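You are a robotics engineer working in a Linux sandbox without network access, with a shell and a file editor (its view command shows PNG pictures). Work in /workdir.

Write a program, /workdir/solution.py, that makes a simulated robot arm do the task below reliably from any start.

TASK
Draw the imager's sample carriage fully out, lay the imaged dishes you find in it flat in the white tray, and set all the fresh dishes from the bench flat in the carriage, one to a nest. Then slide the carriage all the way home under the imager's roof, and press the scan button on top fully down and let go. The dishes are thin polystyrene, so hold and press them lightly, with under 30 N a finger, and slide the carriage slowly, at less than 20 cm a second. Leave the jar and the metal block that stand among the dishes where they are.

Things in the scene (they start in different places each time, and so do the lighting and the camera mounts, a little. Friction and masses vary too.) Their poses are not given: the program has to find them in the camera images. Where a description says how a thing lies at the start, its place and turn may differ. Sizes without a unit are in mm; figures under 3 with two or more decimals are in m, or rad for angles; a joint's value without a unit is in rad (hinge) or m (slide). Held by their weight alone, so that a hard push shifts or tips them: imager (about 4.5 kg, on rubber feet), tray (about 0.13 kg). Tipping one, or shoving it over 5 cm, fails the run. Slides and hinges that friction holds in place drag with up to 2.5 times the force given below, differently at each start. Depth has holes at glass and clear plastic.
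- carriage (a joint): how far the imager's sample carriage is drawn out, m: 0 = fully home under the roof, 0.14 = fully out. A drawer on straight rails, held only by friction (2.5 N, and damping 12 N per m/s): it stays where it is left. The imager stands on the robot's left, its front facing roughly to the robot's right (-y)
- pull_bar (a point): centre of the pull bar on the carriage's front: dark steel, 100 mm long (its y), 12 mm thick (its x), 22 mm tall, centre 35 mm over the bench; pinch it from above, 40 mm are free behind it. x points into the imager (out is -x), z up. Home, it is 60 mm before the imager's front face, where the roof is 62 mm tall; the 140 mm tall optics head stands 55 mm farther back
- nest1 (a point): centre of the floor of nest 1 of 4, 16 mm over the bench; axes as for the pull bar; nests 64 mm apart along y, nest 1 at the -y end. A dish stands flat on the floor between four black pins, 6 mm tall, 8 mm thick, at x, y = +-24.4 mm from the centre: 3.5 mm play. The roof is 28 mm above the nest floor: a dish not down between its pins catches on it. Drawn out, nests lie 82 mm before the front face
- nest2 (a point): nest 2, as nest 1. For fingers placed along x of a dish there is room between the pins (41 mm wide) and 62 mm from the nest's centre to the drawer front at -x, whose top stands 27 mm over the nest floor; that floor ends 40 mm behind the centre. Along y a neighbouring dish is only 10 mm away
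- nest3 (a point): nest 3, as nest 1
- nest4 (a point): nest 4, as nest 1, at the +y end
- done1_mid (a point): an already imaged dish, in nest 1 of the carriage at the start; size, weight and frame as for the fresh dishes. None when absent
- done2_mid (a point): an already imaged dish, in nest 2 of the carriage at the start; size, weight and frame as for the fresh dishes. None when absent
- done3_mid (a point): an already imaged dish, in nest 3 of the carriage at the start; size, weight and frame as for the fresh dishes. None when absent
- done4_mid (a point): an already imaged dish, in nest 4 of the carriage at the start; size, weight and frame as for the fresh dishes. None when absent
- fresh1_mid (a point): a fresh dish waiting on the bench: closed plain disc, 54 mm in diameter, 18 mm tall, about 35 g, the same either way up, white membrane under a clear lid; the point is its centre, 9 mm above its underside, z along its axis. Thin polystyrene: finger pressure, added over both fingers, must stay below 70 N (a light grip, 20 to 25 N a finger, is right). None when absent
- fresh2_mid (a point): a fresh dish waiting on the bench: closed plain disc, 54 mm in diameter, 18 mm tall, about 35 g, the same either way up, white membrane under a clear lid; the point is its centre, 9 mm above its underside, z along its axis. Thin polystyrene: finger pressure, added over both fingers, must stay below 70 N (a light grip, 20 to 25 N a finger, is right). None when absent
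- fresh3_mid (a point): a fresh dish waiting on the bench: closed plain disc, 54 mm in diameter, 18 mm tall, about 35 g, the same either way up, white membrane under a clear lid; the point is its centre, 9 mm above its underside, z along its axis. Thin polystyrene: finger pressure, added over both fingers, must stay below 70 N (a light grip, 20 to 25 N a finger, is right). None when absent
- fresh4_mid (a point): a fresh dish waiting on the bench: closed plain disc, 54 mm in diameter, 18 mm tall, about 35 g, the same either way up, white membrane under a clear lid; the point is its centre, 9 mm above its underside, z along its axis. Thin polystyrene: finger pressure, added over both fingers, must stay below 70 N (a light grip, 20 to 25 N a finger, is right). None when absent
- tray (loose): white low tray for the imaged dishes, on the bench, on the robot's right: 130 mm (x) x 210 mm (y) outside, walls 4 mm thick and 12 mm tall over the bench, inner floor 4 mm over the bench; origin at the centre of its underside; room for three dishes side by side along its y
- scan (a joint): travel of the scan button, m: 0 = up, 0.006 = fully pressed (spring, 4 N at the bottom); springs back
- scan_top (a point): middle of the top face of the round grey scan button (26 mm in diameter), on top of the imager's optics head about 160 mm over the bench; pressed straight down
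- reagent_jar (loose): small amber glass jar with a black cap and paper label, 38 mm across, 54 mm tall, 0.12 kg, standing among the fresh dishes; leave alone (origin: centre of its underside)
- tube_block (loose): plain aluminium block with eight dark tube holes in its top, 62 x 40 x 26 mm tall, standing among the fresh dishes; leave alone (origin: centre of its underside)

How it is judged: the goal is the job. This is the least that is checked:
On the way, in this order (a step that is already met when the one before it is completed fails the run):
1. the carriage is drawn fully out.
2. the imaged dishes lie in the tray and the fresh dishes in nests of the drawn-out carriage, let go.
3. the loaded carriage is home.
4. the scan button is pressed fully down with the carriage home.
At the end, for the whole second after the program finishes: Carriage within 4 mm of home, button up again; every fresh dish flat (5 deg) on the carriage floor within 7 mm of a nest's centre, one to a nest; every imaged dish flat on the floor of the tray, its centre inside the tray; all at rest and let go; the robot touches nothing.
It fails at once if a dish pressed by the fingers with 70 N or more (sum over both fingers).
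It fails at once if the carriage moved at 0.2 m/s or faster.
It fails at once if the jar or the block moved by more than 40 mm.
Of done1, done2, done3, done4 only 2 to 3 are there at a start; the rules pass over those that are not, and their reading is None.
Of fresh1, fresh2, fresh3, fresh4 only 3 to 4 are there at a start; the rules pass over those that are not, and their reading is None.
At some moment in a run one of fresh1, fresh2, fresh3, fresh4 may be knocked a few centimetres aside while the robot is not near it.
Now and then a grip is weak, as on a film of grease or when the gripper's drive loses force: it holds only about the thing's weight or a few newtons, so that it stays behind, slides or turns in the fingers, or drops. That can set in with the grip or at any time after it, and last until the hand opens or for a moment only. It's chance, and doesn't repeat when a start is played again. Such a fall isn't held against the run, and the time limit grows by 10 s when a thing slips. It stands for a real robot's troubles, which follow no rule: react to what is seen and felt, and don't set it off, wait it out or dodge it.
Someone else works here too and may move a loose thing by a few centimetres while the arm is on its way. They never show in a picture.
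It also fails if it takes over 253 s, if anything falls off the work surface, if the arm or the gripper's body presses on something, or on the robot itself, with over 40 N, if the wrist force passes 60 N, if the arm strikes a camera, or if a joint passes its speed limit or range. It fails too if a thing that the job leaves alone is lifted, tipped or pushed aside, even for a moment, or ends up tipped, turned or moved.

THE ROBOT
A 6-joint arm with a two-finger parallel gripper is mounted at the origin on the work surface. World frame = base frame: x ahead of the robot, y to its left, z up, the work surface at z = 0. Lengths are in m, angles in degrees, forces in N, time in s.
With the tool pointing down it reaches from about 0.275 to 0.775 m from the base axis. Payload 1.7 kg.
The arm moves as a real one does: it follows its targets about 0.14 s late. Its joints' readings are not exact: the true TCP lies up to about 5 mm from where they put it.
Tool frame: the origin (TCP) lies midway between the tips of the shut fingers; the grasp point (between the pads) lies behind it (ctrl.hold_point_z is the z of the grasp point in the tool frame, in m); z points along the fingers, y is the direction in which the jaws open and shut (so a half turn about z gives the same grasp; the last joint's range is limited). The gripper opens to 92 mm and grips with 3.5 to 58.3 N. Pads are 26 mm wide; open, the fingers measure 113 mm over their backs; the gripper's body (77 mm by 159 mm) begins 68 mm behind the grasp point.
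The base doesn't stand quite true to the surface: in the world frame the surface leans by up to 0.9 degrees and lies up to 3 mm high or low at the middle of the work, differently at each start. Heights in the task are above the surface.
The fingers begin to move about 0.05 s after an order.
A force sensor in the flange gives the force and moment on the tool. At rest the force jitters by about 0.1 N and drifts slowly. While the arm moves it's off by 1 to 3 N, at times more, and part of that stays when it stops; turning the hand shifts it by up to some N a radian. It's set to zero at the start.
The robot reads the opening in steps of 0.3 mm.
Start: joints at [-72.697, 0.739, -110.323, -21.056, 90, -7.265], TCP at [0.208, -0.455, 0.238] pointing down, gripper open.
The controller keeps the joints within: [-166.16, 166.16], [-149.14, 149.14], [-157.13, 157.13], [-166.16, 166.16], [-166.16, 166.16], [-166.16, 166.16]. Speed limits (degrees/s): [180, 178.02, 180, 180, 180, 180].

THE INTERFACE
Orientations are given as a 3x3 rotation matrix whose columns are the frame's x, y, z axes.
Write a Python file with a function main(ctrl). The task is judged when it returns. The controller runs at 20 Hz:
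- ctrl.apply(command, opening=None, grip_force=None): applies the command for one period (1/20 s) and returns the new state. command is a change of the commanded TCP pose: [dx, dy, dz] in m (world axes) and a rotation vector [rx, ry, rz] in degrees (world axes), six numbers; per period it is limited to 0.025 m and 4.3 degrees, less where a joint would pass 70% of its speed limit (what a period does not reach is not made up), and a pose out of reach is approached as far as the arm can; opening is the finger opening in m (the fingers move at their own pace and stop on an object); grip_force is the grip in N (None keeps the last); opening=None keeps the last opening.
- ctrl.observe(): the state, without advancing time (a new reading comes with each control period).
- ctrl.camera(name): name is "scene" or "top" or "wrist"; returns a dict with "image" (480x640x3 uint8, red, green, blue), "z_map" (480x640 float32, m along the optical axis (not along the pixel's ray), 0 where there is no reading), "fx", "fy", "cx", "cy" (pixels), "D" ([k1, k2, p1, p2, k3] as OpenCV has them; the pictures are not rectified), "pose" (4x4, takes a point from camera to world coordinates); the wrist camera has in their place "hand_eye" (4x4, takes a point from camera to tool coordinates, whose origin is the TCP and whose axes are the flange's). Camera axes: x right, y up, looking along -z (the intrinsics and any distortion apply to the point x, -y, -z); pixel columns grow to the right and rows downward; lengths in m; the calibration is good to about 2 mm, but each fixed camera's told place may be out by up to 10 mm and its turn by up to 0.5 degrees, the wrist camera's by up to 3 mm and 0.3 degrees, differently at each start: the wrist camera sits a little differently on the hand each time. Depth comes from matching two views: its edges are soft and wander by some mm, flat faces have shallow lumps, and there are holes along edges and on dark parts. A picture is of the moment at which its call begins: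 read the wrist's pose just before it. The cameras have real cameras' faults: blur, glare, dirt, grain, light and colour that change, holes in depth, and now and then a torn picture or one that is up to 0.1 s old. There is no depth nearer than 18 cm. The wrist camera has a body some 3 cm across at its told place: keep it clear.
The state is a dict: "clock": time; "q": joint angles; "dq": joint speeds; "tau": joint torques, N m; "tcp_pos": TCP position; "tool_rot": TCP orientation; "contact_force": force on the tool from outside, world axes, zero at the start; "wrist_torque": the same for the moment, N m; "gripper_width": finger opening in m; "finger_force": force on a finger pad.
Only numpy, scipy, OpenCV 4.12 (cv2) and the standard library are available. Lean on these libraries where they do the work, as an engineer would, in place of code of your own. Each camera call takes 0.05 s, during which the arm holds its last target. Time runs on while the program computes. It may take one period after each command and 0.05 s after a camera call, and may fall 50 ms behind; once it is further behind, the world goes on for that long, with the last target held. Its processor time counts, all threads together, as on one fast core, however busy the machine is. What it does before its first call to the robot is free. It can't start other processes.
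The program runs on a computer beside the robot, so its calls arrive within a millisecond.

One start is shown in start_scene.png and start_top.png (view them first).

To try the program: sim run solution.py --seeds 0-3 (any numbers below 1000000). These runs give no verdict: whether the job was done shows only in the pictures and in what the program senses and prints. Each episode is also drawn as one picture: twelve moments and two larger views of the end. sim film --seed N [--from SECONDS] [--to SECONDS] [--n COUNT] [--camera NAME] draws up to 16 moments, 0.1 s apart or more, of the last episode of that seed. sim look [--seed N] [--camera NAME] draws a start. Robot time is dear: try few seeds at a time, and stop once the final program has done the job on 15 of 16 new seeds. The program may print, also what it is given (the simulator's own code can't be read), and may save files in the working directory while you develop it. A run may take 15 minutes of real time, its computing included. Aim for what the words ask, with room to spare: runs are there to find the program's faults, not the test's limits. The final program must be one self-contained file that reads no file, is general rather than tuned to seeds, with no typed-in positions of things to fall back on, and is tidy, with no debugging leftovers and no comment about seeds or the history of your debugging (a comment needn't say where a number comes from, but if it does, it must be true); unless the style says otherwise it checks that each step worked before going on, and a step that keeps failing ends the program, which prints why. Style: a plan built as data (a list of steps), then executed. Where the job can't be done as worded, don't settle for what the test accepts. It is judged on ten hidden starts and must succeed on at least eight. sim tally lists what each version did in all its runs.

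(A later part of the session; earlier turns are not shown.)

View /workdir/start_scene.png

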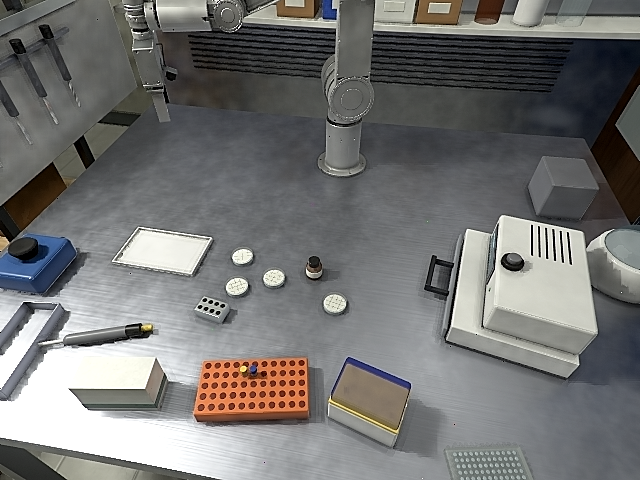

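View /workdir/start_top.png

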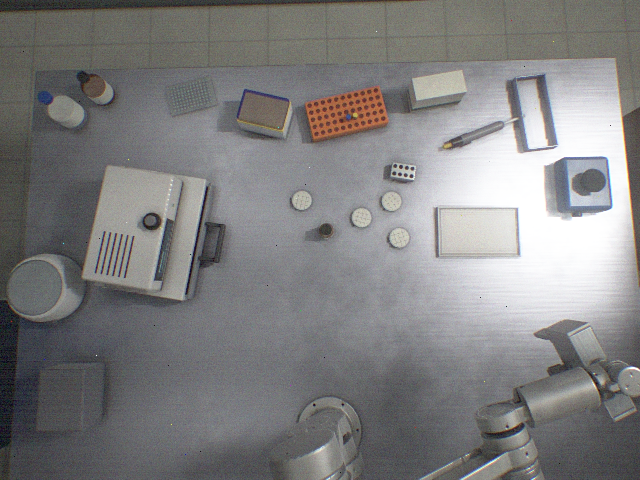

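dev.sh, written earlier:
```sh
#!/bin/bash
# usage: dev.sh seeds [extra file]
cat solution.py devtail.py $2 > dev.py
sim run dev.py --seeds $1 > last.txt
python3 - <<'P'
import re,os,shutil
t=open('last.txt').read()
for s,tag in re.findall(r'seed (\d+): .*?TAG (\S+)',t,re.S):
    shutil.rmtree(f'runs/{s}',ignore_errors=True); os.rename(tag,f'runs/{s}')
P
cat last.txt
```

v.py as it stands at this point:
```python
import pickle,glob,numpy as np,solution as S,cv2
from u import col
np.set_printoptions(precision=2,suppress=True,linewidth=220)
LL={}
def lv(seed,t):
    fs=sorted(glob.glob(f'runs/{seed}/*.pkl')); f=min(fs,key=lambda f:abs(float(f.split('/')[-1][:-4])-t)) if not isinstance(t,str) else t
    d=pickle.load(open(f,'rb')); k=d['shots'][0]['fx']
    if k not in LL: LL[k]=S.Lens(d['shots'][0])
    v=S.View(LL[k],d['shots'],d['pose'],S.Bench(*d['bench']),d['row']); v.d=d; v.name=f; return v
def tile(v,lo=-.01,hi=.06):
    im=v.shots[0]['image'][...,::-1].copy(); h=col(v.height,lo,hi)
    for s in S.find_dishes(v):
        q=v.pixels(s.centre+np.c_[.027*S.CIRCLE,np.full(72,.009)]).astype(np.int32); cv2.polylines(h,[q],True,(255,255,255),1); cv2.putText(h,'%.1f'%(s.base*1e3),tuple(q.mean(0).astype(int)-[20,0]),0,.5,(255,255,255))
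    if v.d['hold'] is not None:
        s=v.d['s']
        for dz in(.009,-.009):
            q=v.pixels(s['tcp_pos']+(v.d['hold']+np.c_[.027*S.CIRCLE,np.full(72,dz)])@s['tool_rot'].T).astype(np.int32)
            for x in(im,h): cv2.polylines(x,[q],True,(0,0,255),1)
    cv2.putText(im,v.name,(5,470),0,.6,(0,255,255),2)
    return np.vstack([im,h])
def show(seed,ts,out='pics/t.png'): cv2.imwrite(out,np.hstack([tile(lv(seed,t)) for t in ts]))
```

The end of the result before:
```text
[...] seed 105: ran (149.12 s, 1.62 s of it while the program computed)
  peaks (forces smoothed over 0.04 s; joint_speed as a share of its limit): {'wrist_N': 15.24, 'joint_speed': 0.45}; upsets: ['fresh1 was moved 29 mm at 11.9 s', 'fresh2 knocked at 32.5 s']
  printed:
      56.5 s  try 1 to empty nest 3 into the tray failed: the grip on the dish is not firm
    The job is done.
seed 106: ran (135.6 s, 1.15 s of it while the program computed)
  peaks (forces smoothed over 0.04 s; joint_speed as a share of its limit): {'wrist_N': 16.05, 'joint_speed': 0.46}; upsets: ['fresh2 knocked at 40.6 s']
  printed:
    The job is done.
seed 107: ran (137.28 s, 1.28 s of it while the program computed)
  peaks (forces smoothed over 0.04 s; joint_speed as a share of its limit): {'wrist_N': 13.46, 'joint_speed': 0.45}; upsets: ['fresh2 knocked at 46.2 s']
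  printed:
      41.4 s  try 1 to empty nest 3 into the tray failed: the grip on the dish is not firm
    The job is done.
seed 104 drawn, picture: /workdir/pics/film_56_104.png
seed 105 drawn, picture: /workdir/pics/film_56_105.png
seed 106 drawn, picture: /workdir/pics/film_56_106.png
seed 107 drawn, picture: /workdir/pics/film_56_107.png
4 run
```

```bash
cd /workdir; for r in 108-111 112-115; do sim run solution.py --seeds $r | tee -a final.txt | grep -v ' done: '; done
```

```text
seed 108: ran (128.42 s, 0.97 s of it while the program computed)
  peaks (forces smoothed over 0.04 s; joint_speed as a share of its limit): {'wrist_N': 15.74, 'joint_speed': 0.54}; upsets: ['fresh1 was moved 27 mm at 4.2 s', 'fresh2 knocked at 48.6 s']
  printed:
    The job is done.
seed 109: ran (144.17 s, 0.77 s of it while the program computed)
  peaks (forces smoothed over 0.04 s; joint_speed as a share of its limit): {'wrist_N': 15.33, 'joint_speed': 0.45}
  printed:
     104.7 s  try 1 to load fresh dish 3, if there is one failed: the dish slipped out of the fingers
    The job is done.
seed 110: ran (146.69 s, 1.24 s of it while the program computed)
  peaks (forces smoothed over 0.04 s; joint_speed as a share of its limit): {'wrist_N': 17.41, 'joint_speed': 0.51}; upsets: ['fresh3 knocked at 44.0 s']
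  printed:
    The job is done.
seed 111: ran (151.82 s, 0.97 s of it while the program computed)
  peaks (forces smoothed over 0.04 s; joint_speed as a share of its limit): {'wrist_N': 13.98, 'joint_speed': 0.45}; upsets: ['fresh1 knocked at 11.6 s']
  printed:
      40.4 s  try 1 to empty nest 2 into the tray failed: the grip on the dish is not firm
    The job is done.
seed 108 drawn, picture: /workdir/pics/film_60_108.png
seed 109 drawn, picture: /workdir/pics/film_60_109.png
seed 110 drawn, picture: /workdir/pics/film_60_110.png
seed 111 drawn, picture: /workdir/pics/film_60_111.png
4 run
seed 112: ran (117.28 s, 0.83 s of it while the program computed)
  peaks (forces smoothed over 0.04 s; joint_speed as a share of its limit): {'wrist_N': 16.33, 'joint_speed': 0.46}; upsets: ['fresh1 knocked at 48.4 s']
  printed:
    The job is done.
seed 113: ran (142.31 s, 1.16 s of it while the program computed)
  peaks (forces smoothed over 0.04 s; joint_speed as a share of its limit): {'wrist_N': 22.18, 'joint_speed': 0.53}
  printed:
      41.3 s  try 1 to empty nest 3 into the tray failed: the grip on the dish is not firm
      48.2 s  try 2 to empty nest 3 into the tray failed: the dish slipped out of the fingers
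    The job is done.
seed 114: ran (130.62 s, 0.82 s of it while the program computed)
  peaks (forces smoothed over 0.04 s; joint_speed as a share of its limit): {'wrist_N': 19.73, 'joint_speed': 0.55}; upsets: ['fresh1 knocked at 8.0 s']
  printed:
    The job is done.
seed 115: ran (119.35 s, 0.85 s of it while the program computed)
  peaks (forces smoothed over 0.04 s; joint_speed as a share of its limit): {'wrist_N': 15.21, 'joint_speed': 0.46}; upsets: ['fresh2 knocked at 30.7 s']
  printed:
    The job is done.
seed 112 drawn, picture: /workdir/pics/film_64_112.png
seed 113 drawn, picture: /workdir/pics/film_64_113.png
seed 114 drawn, picture: /workdir/pics/film_64_114.png
seed 115 drawn, picture: /workdir/pics/film_64_115.png
4 run
```

```bash
cd /workdir; python3 - <<'E'
import re,subprocess,cv2,numpy as np
t=open('final.txt').read(); T=[]
for s,end,chk in re.findall(r'seed (\d+): ran \(([\d.]+) s.*?([\d.]+) s  done: check the nests',t,re.S):
    def film(a,b,cam):
        o=subprocess.run(f'sim film --seed {s} --from {a} --to {b} --n 2 --camera {cam}'.split(),capture_output=True,text=True).stdout
        return cv2.imread(o.split('picture: ')[1].strip())
    a=film(0,float(end)-.05,'top'); b=film(float(chk)-.1,float(chk)+.1,'scene')
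    cv2.imwrite(f'pics/v{s}a.png',a); cv2.imwrite(f'pics/v{s}b.png',b); print(s,a.shape,b.shape)
E
```

```text
100 (450, 1200, 3) (450, 1200, 3)
101 (450, 1200, 3) (450, 1200, 3)
102 (450, 1200, 3) (450, 1200, 3)
103 (450, 1200, 3) (450, 1200, 3)
104 (450, 1200, 3) (450, 1200, 3)
105 (450, 1200, 3) (450, 1200, 3)
106 (450, 1200, 3) (450, 1200, 3)
107 (450, 1200, 3) (450, 1200, 3)
108 (450, 1200, 3) (450, 1200, 3)
109 (450, 1200, 3) (450, 1200, 3)
110 (450, 1200, 3) (450, 1200, 3)
111 (450, 1200, 3) (450, 1200, 3)
112 (450, 1200, 3) (450, 1200, 3)
113 (450, 1200, 3) (450, 1200, 3)
114 (450, 1200, 3) (450, 1200, 3)
115 (450, 1200, 3) (450, 1200, 3)
```

```bash
cd /workdir; python3 - <<'E'
import cv2,numpy as np
for k,ss in enumerate((range(100,108),range(108,116))):
    R=[]
    for s in ss:
        a=cv2.imread(f'pics/v{s}a.png'); b=cv2.imread(f'pics/v{s}b.png')
        r=np.hstack([a[100:310,190:520],a[100:310,790:1120],b[180:390,120:470]]).copy(); cv2.putText(r,str(s),(5,200),0,.7,(0,255,255),2); R.append(r)
    cv2.imwrite(f'pics/sheet{k}.png',np.hstack([np.vstack(R[:4]),np.vstack(R[4:])]))
E
sim tally solution.py | tail -8
```

View /workdir/pics/sheet0.png

View /workdir/pics/sheet1.png

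```text
version 5, probe2.py: 24 runs, on seeds 2-25; peak wrist force 0 N, highest fall 0 mm, largest shift of a thing to be left alone 0 mm
version 6, dev.py: 1 runs, on seeds 0; peak wrist force 17 N, highest fall 0 mm, largest shift of a thing to be left alone 0 mm
version 7, dev.py: 4 runs, on seeds 0,4,15,22; peak wrist force 19 N, highest fall 1 mm, largest shift of a thing to be left alone 0 mm
version 8, dev.py: 4 runs, on seeds 1,10,17,19; peak wrist force 23 N, highest fall 0 mm, largest shift of a thing to be left alone 0 mm
version 9, dev.py: 4 runs, on seeds 2-3,5,7; peak wrist force 17 N, highest fall 84 mm, largest shift of a thing to be left alone 0 mm
version 10, dev.py: 4 runs, on seeds 2,5,8-9; peak wrist force 16 N, highest fall 77 mm, largest shift of a thing to be left alone 1 mm
version 11, dev.py: 2 runs, on seeds 6,21; peak wrist force 17 N, highest fall 13 mm, largest shift of a thing to be left alone 0 mm
version 12, solution.py as it stands: 16 runs, on seeds 100-115; peak wrist force 22 N, highest fall 35 mm, largest shift of a thing to be left alone 2 mm
```

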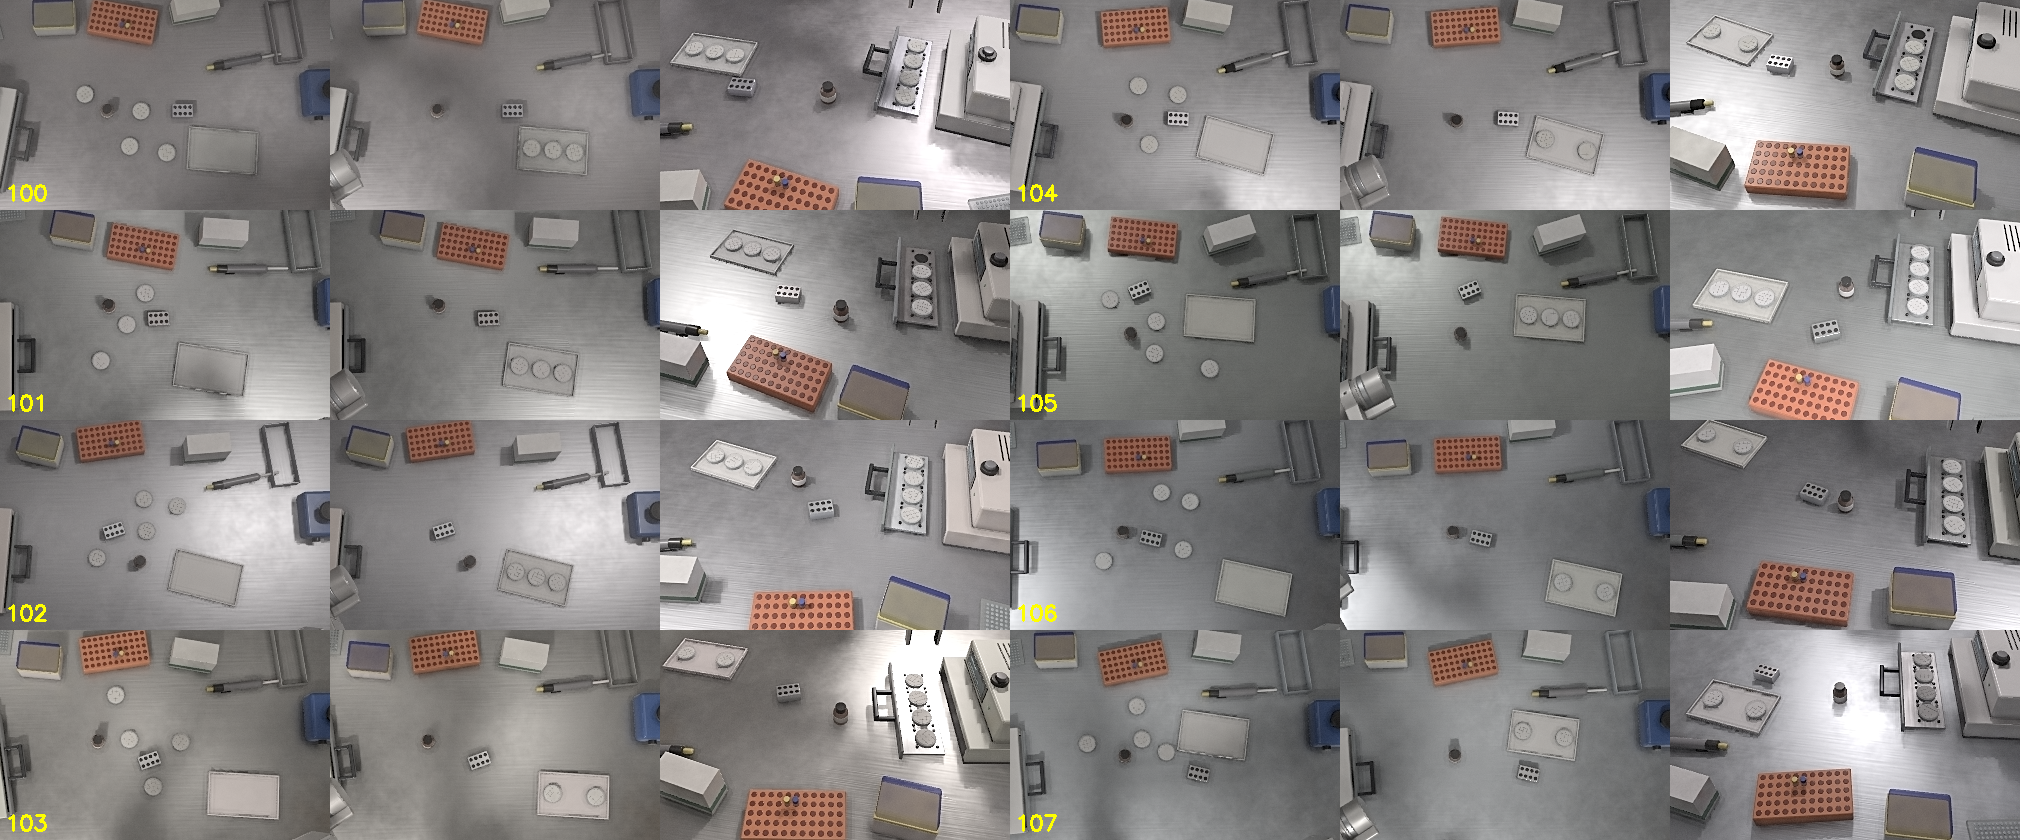

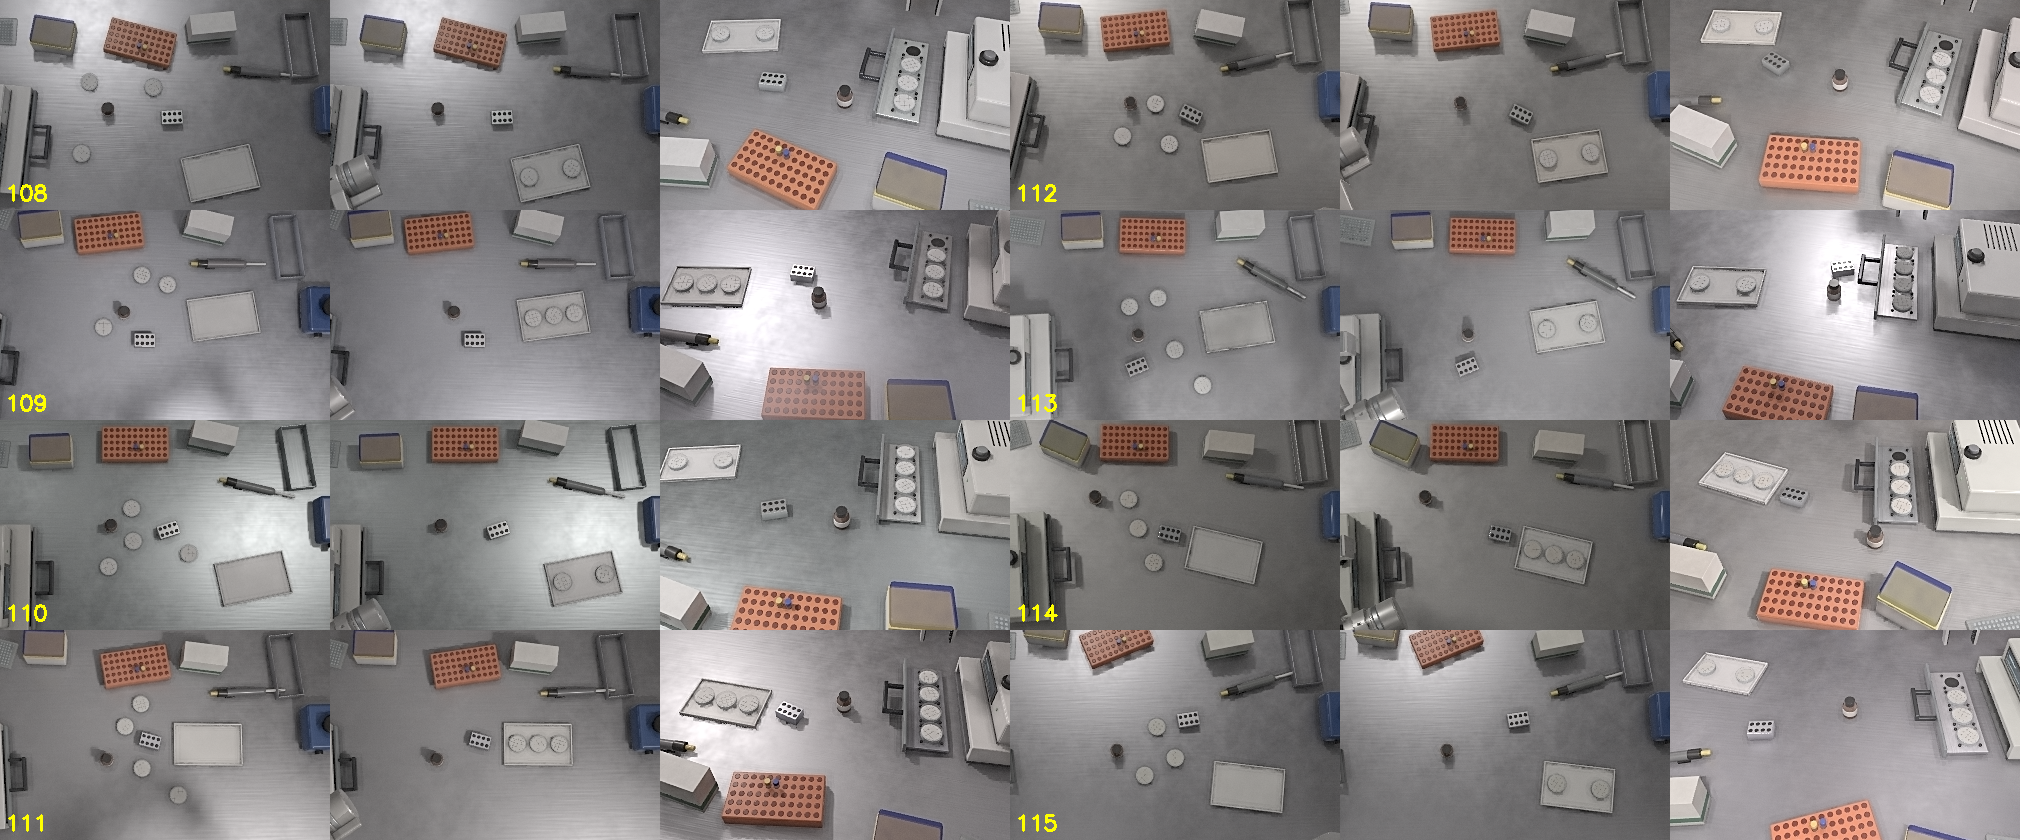

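```bash
cd /workdir; python3 - <<'E'
import cv2,numpy as np
R=[]
for s in range(100,116):
    a=cv2.imread(f'pics/v{s}a.png',0).astype(np.float32); A,B=a[:,:600],a[:,600:]
    n=lambda x:cv2.GaussianBlur(x,(0,0),.7)/cv2.GaussianBlur(x,(0,0),6)
    d=np.clip(128+300*(n(B)-n(A)),0,255).astype(np.uint8)[60:300,150:500]; d=cv2.resize(d,None,fx=1.4,fy=1.4); cv2.putText(d,str(s),(5,320),0,.8,255,2); R.append(d)
cv2.imwrite('pics/t.png',np.vstack([np.hstack(R[i:i+4]) for i in range(0,16,4)]))
E
sim tally | tail -3
```

View /workdir/pics/t.png

```text
version 10, dev.py: 4 runs, on seeds 2,5,8-9; peak wrist force 16 N, highest fall 77 mm, largest shift of a thing to be left alone 1 mm
version 11, dev.py: 2 runs, on seeds 6,21; peak wrist force 17 N, highest fall 13 mm, largest shift of a thing to be left alone 0 mm
version 12, solution.py as it stands: 16 runs, on seeds 100-115; peak wrist force 22 N, highest fall 35 mm, largest shift of a thing to be left alone 2 mm
```

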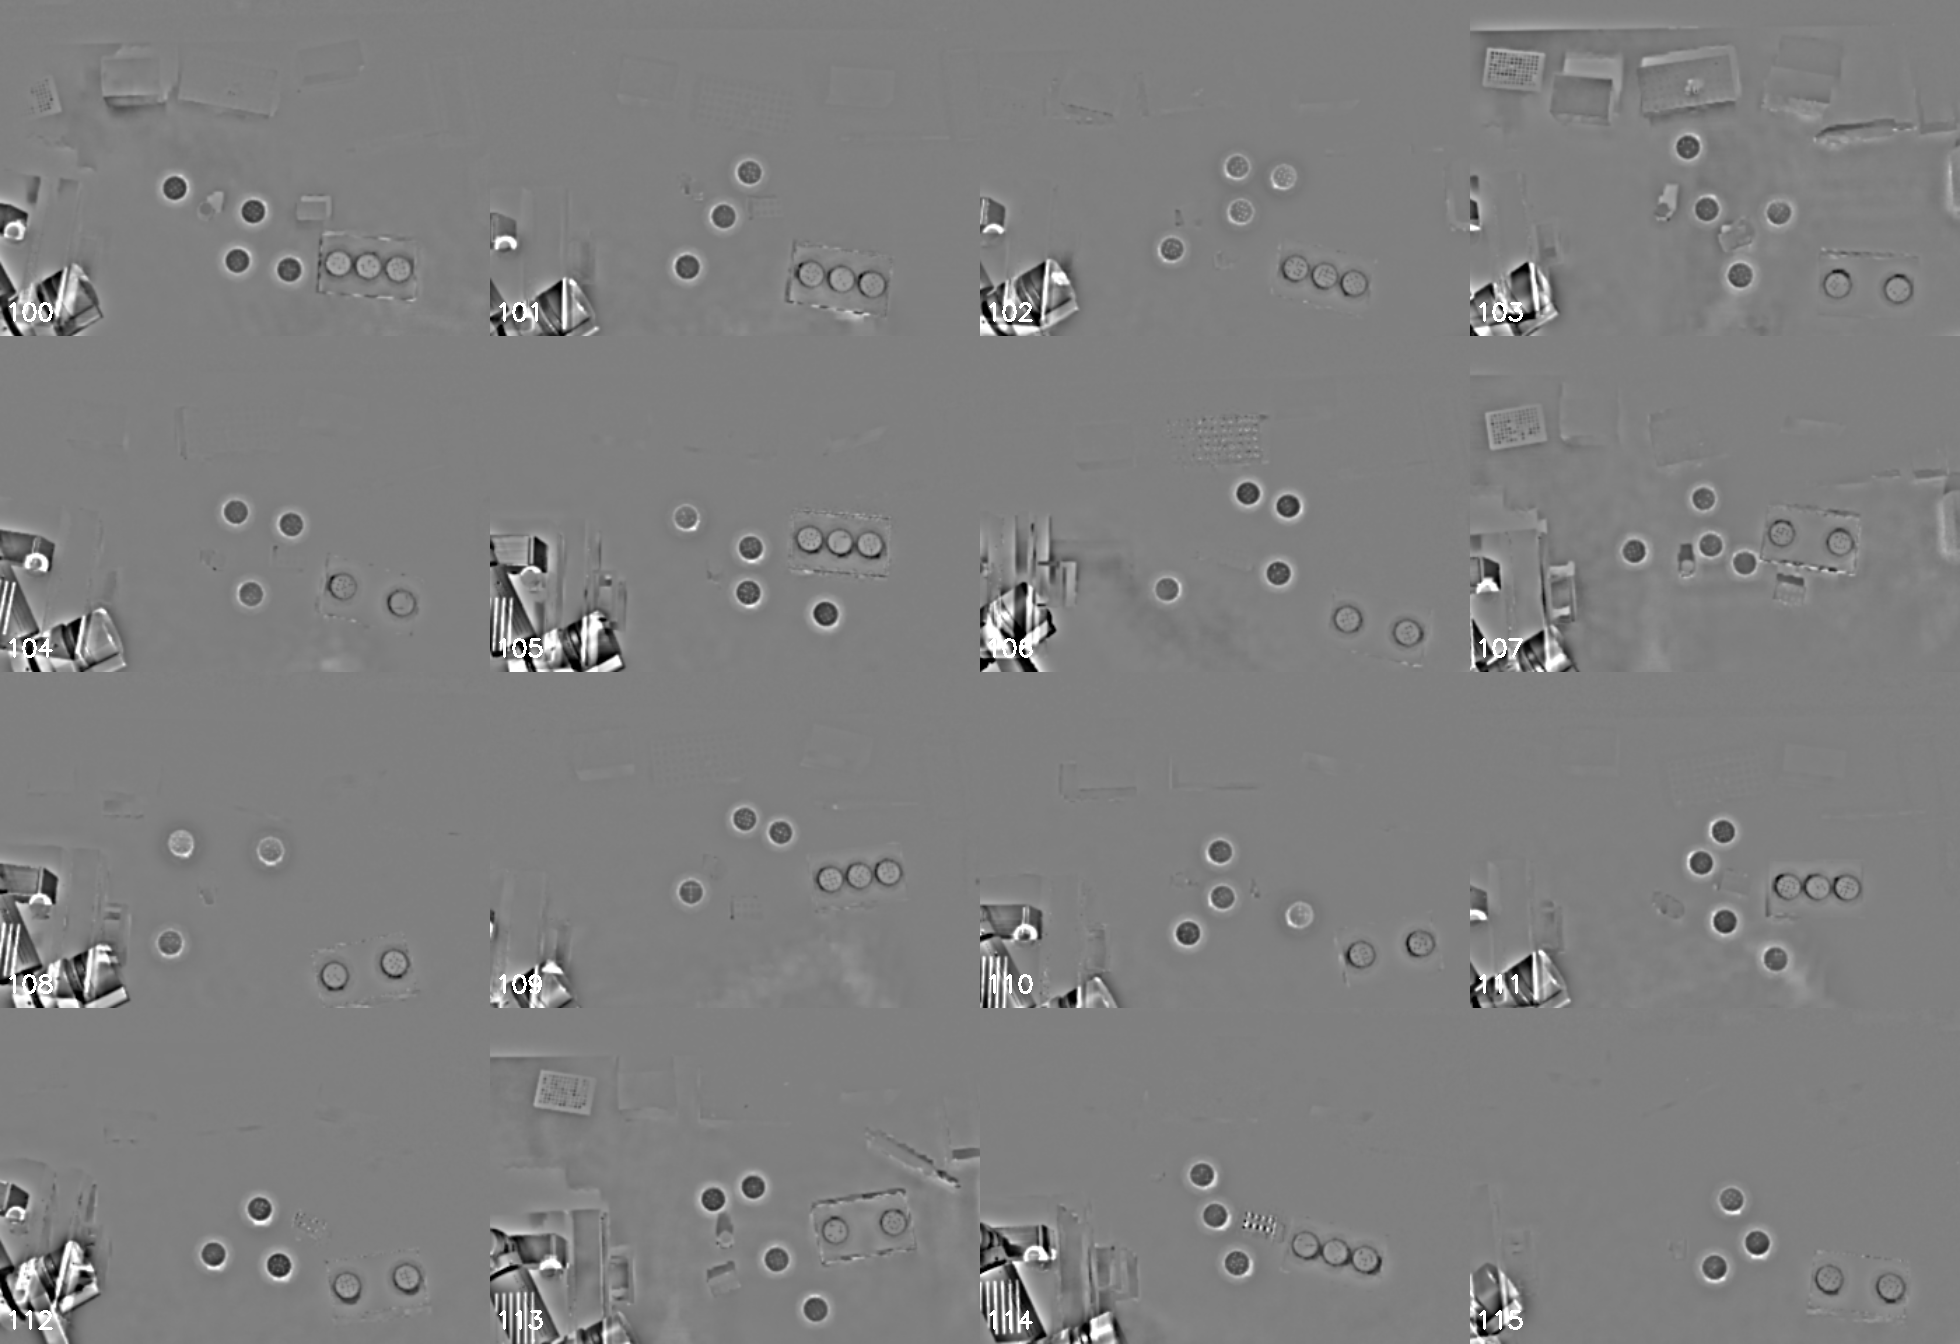

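```bash
cd /workdir; python3 - <<'E'
import subprocess,cv2,numpy as np
def film(s,a,b):
    o=subprocess.run(f'sim film --seed {s} --from {a} --to {b} --n 2 --camera top'.split(),capture_output=True,text=True).stdout
    x=cv2.imread(o.split('picture: ')[1].strip()); return x[:,:600],x[:,600:]
n=lambda x:(lambda g:cv2.GaussianBlur(g,(0,0),.7)/cv2.GaussianBlur(g,(0,0),6))(cv2.cvtColor(x,cv2.COLOR_BGR2GRAY).astype(np.float32))
R=[]
for s,k,end in((114,8.0,130.5),(112,48.4,117.2),(106,40.6,135.5)):
    A,B=film(s,k-.3,k+1.0); _,C=film(s,k+1,end); Z,_=film(s,0,1)
    d=lambda P,Q:cv2.cvtColor(np.clip(128+300*(n(Q)-n(P)),0,255).astype(np.uint8),cv2.COLOR_GRAY2BGR)
    R.append(cv2.resize(np.hstack([x[90:290,220:440] for x in(A,B,d(Z,B),d(B,C))]),None,fx=2.1,fy=2.1))
cv2.imwrite('pics/t.png',np.vstack(R))
E
```

View /workdir/pics/t.png

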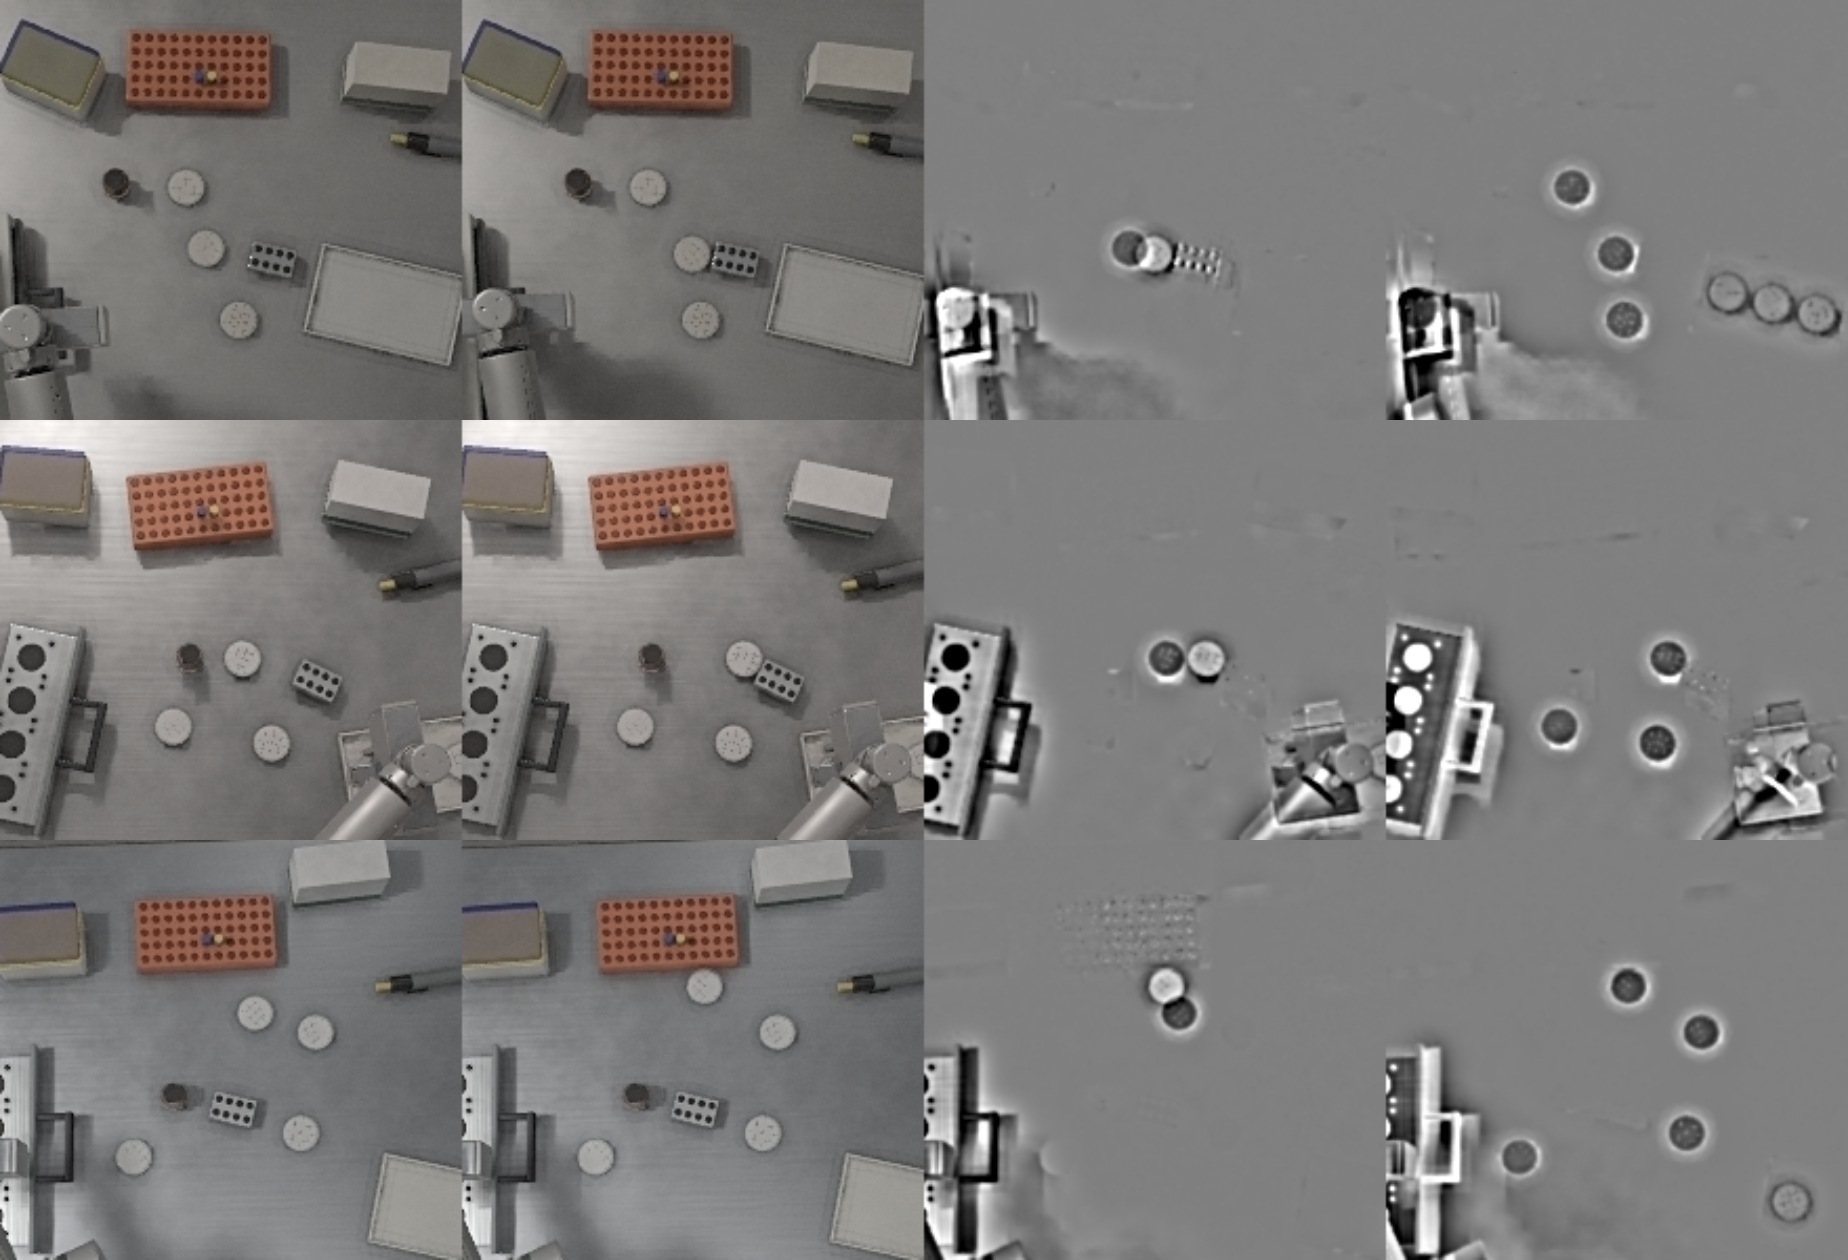

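```bash
cd /workdir; rm -rf data snaps runs __pycache__ probe*.py t[0-9].py u.py v.py rep.py old.py dev.py devtail.py dev.sh inj*.py last.txt; ls; sim tally solution.py | tail -1; grep -c "The job is done" final.txt
```

```text
final.txt
pics
solution.py
start_scene.png
start_top.png
version 12, solution.py as it stands: 16 runs, on seeds 100-115; peak wrist force 22 N, highest fall 35 mm, largest shift of a thing to be left alone 2 mm
16
```

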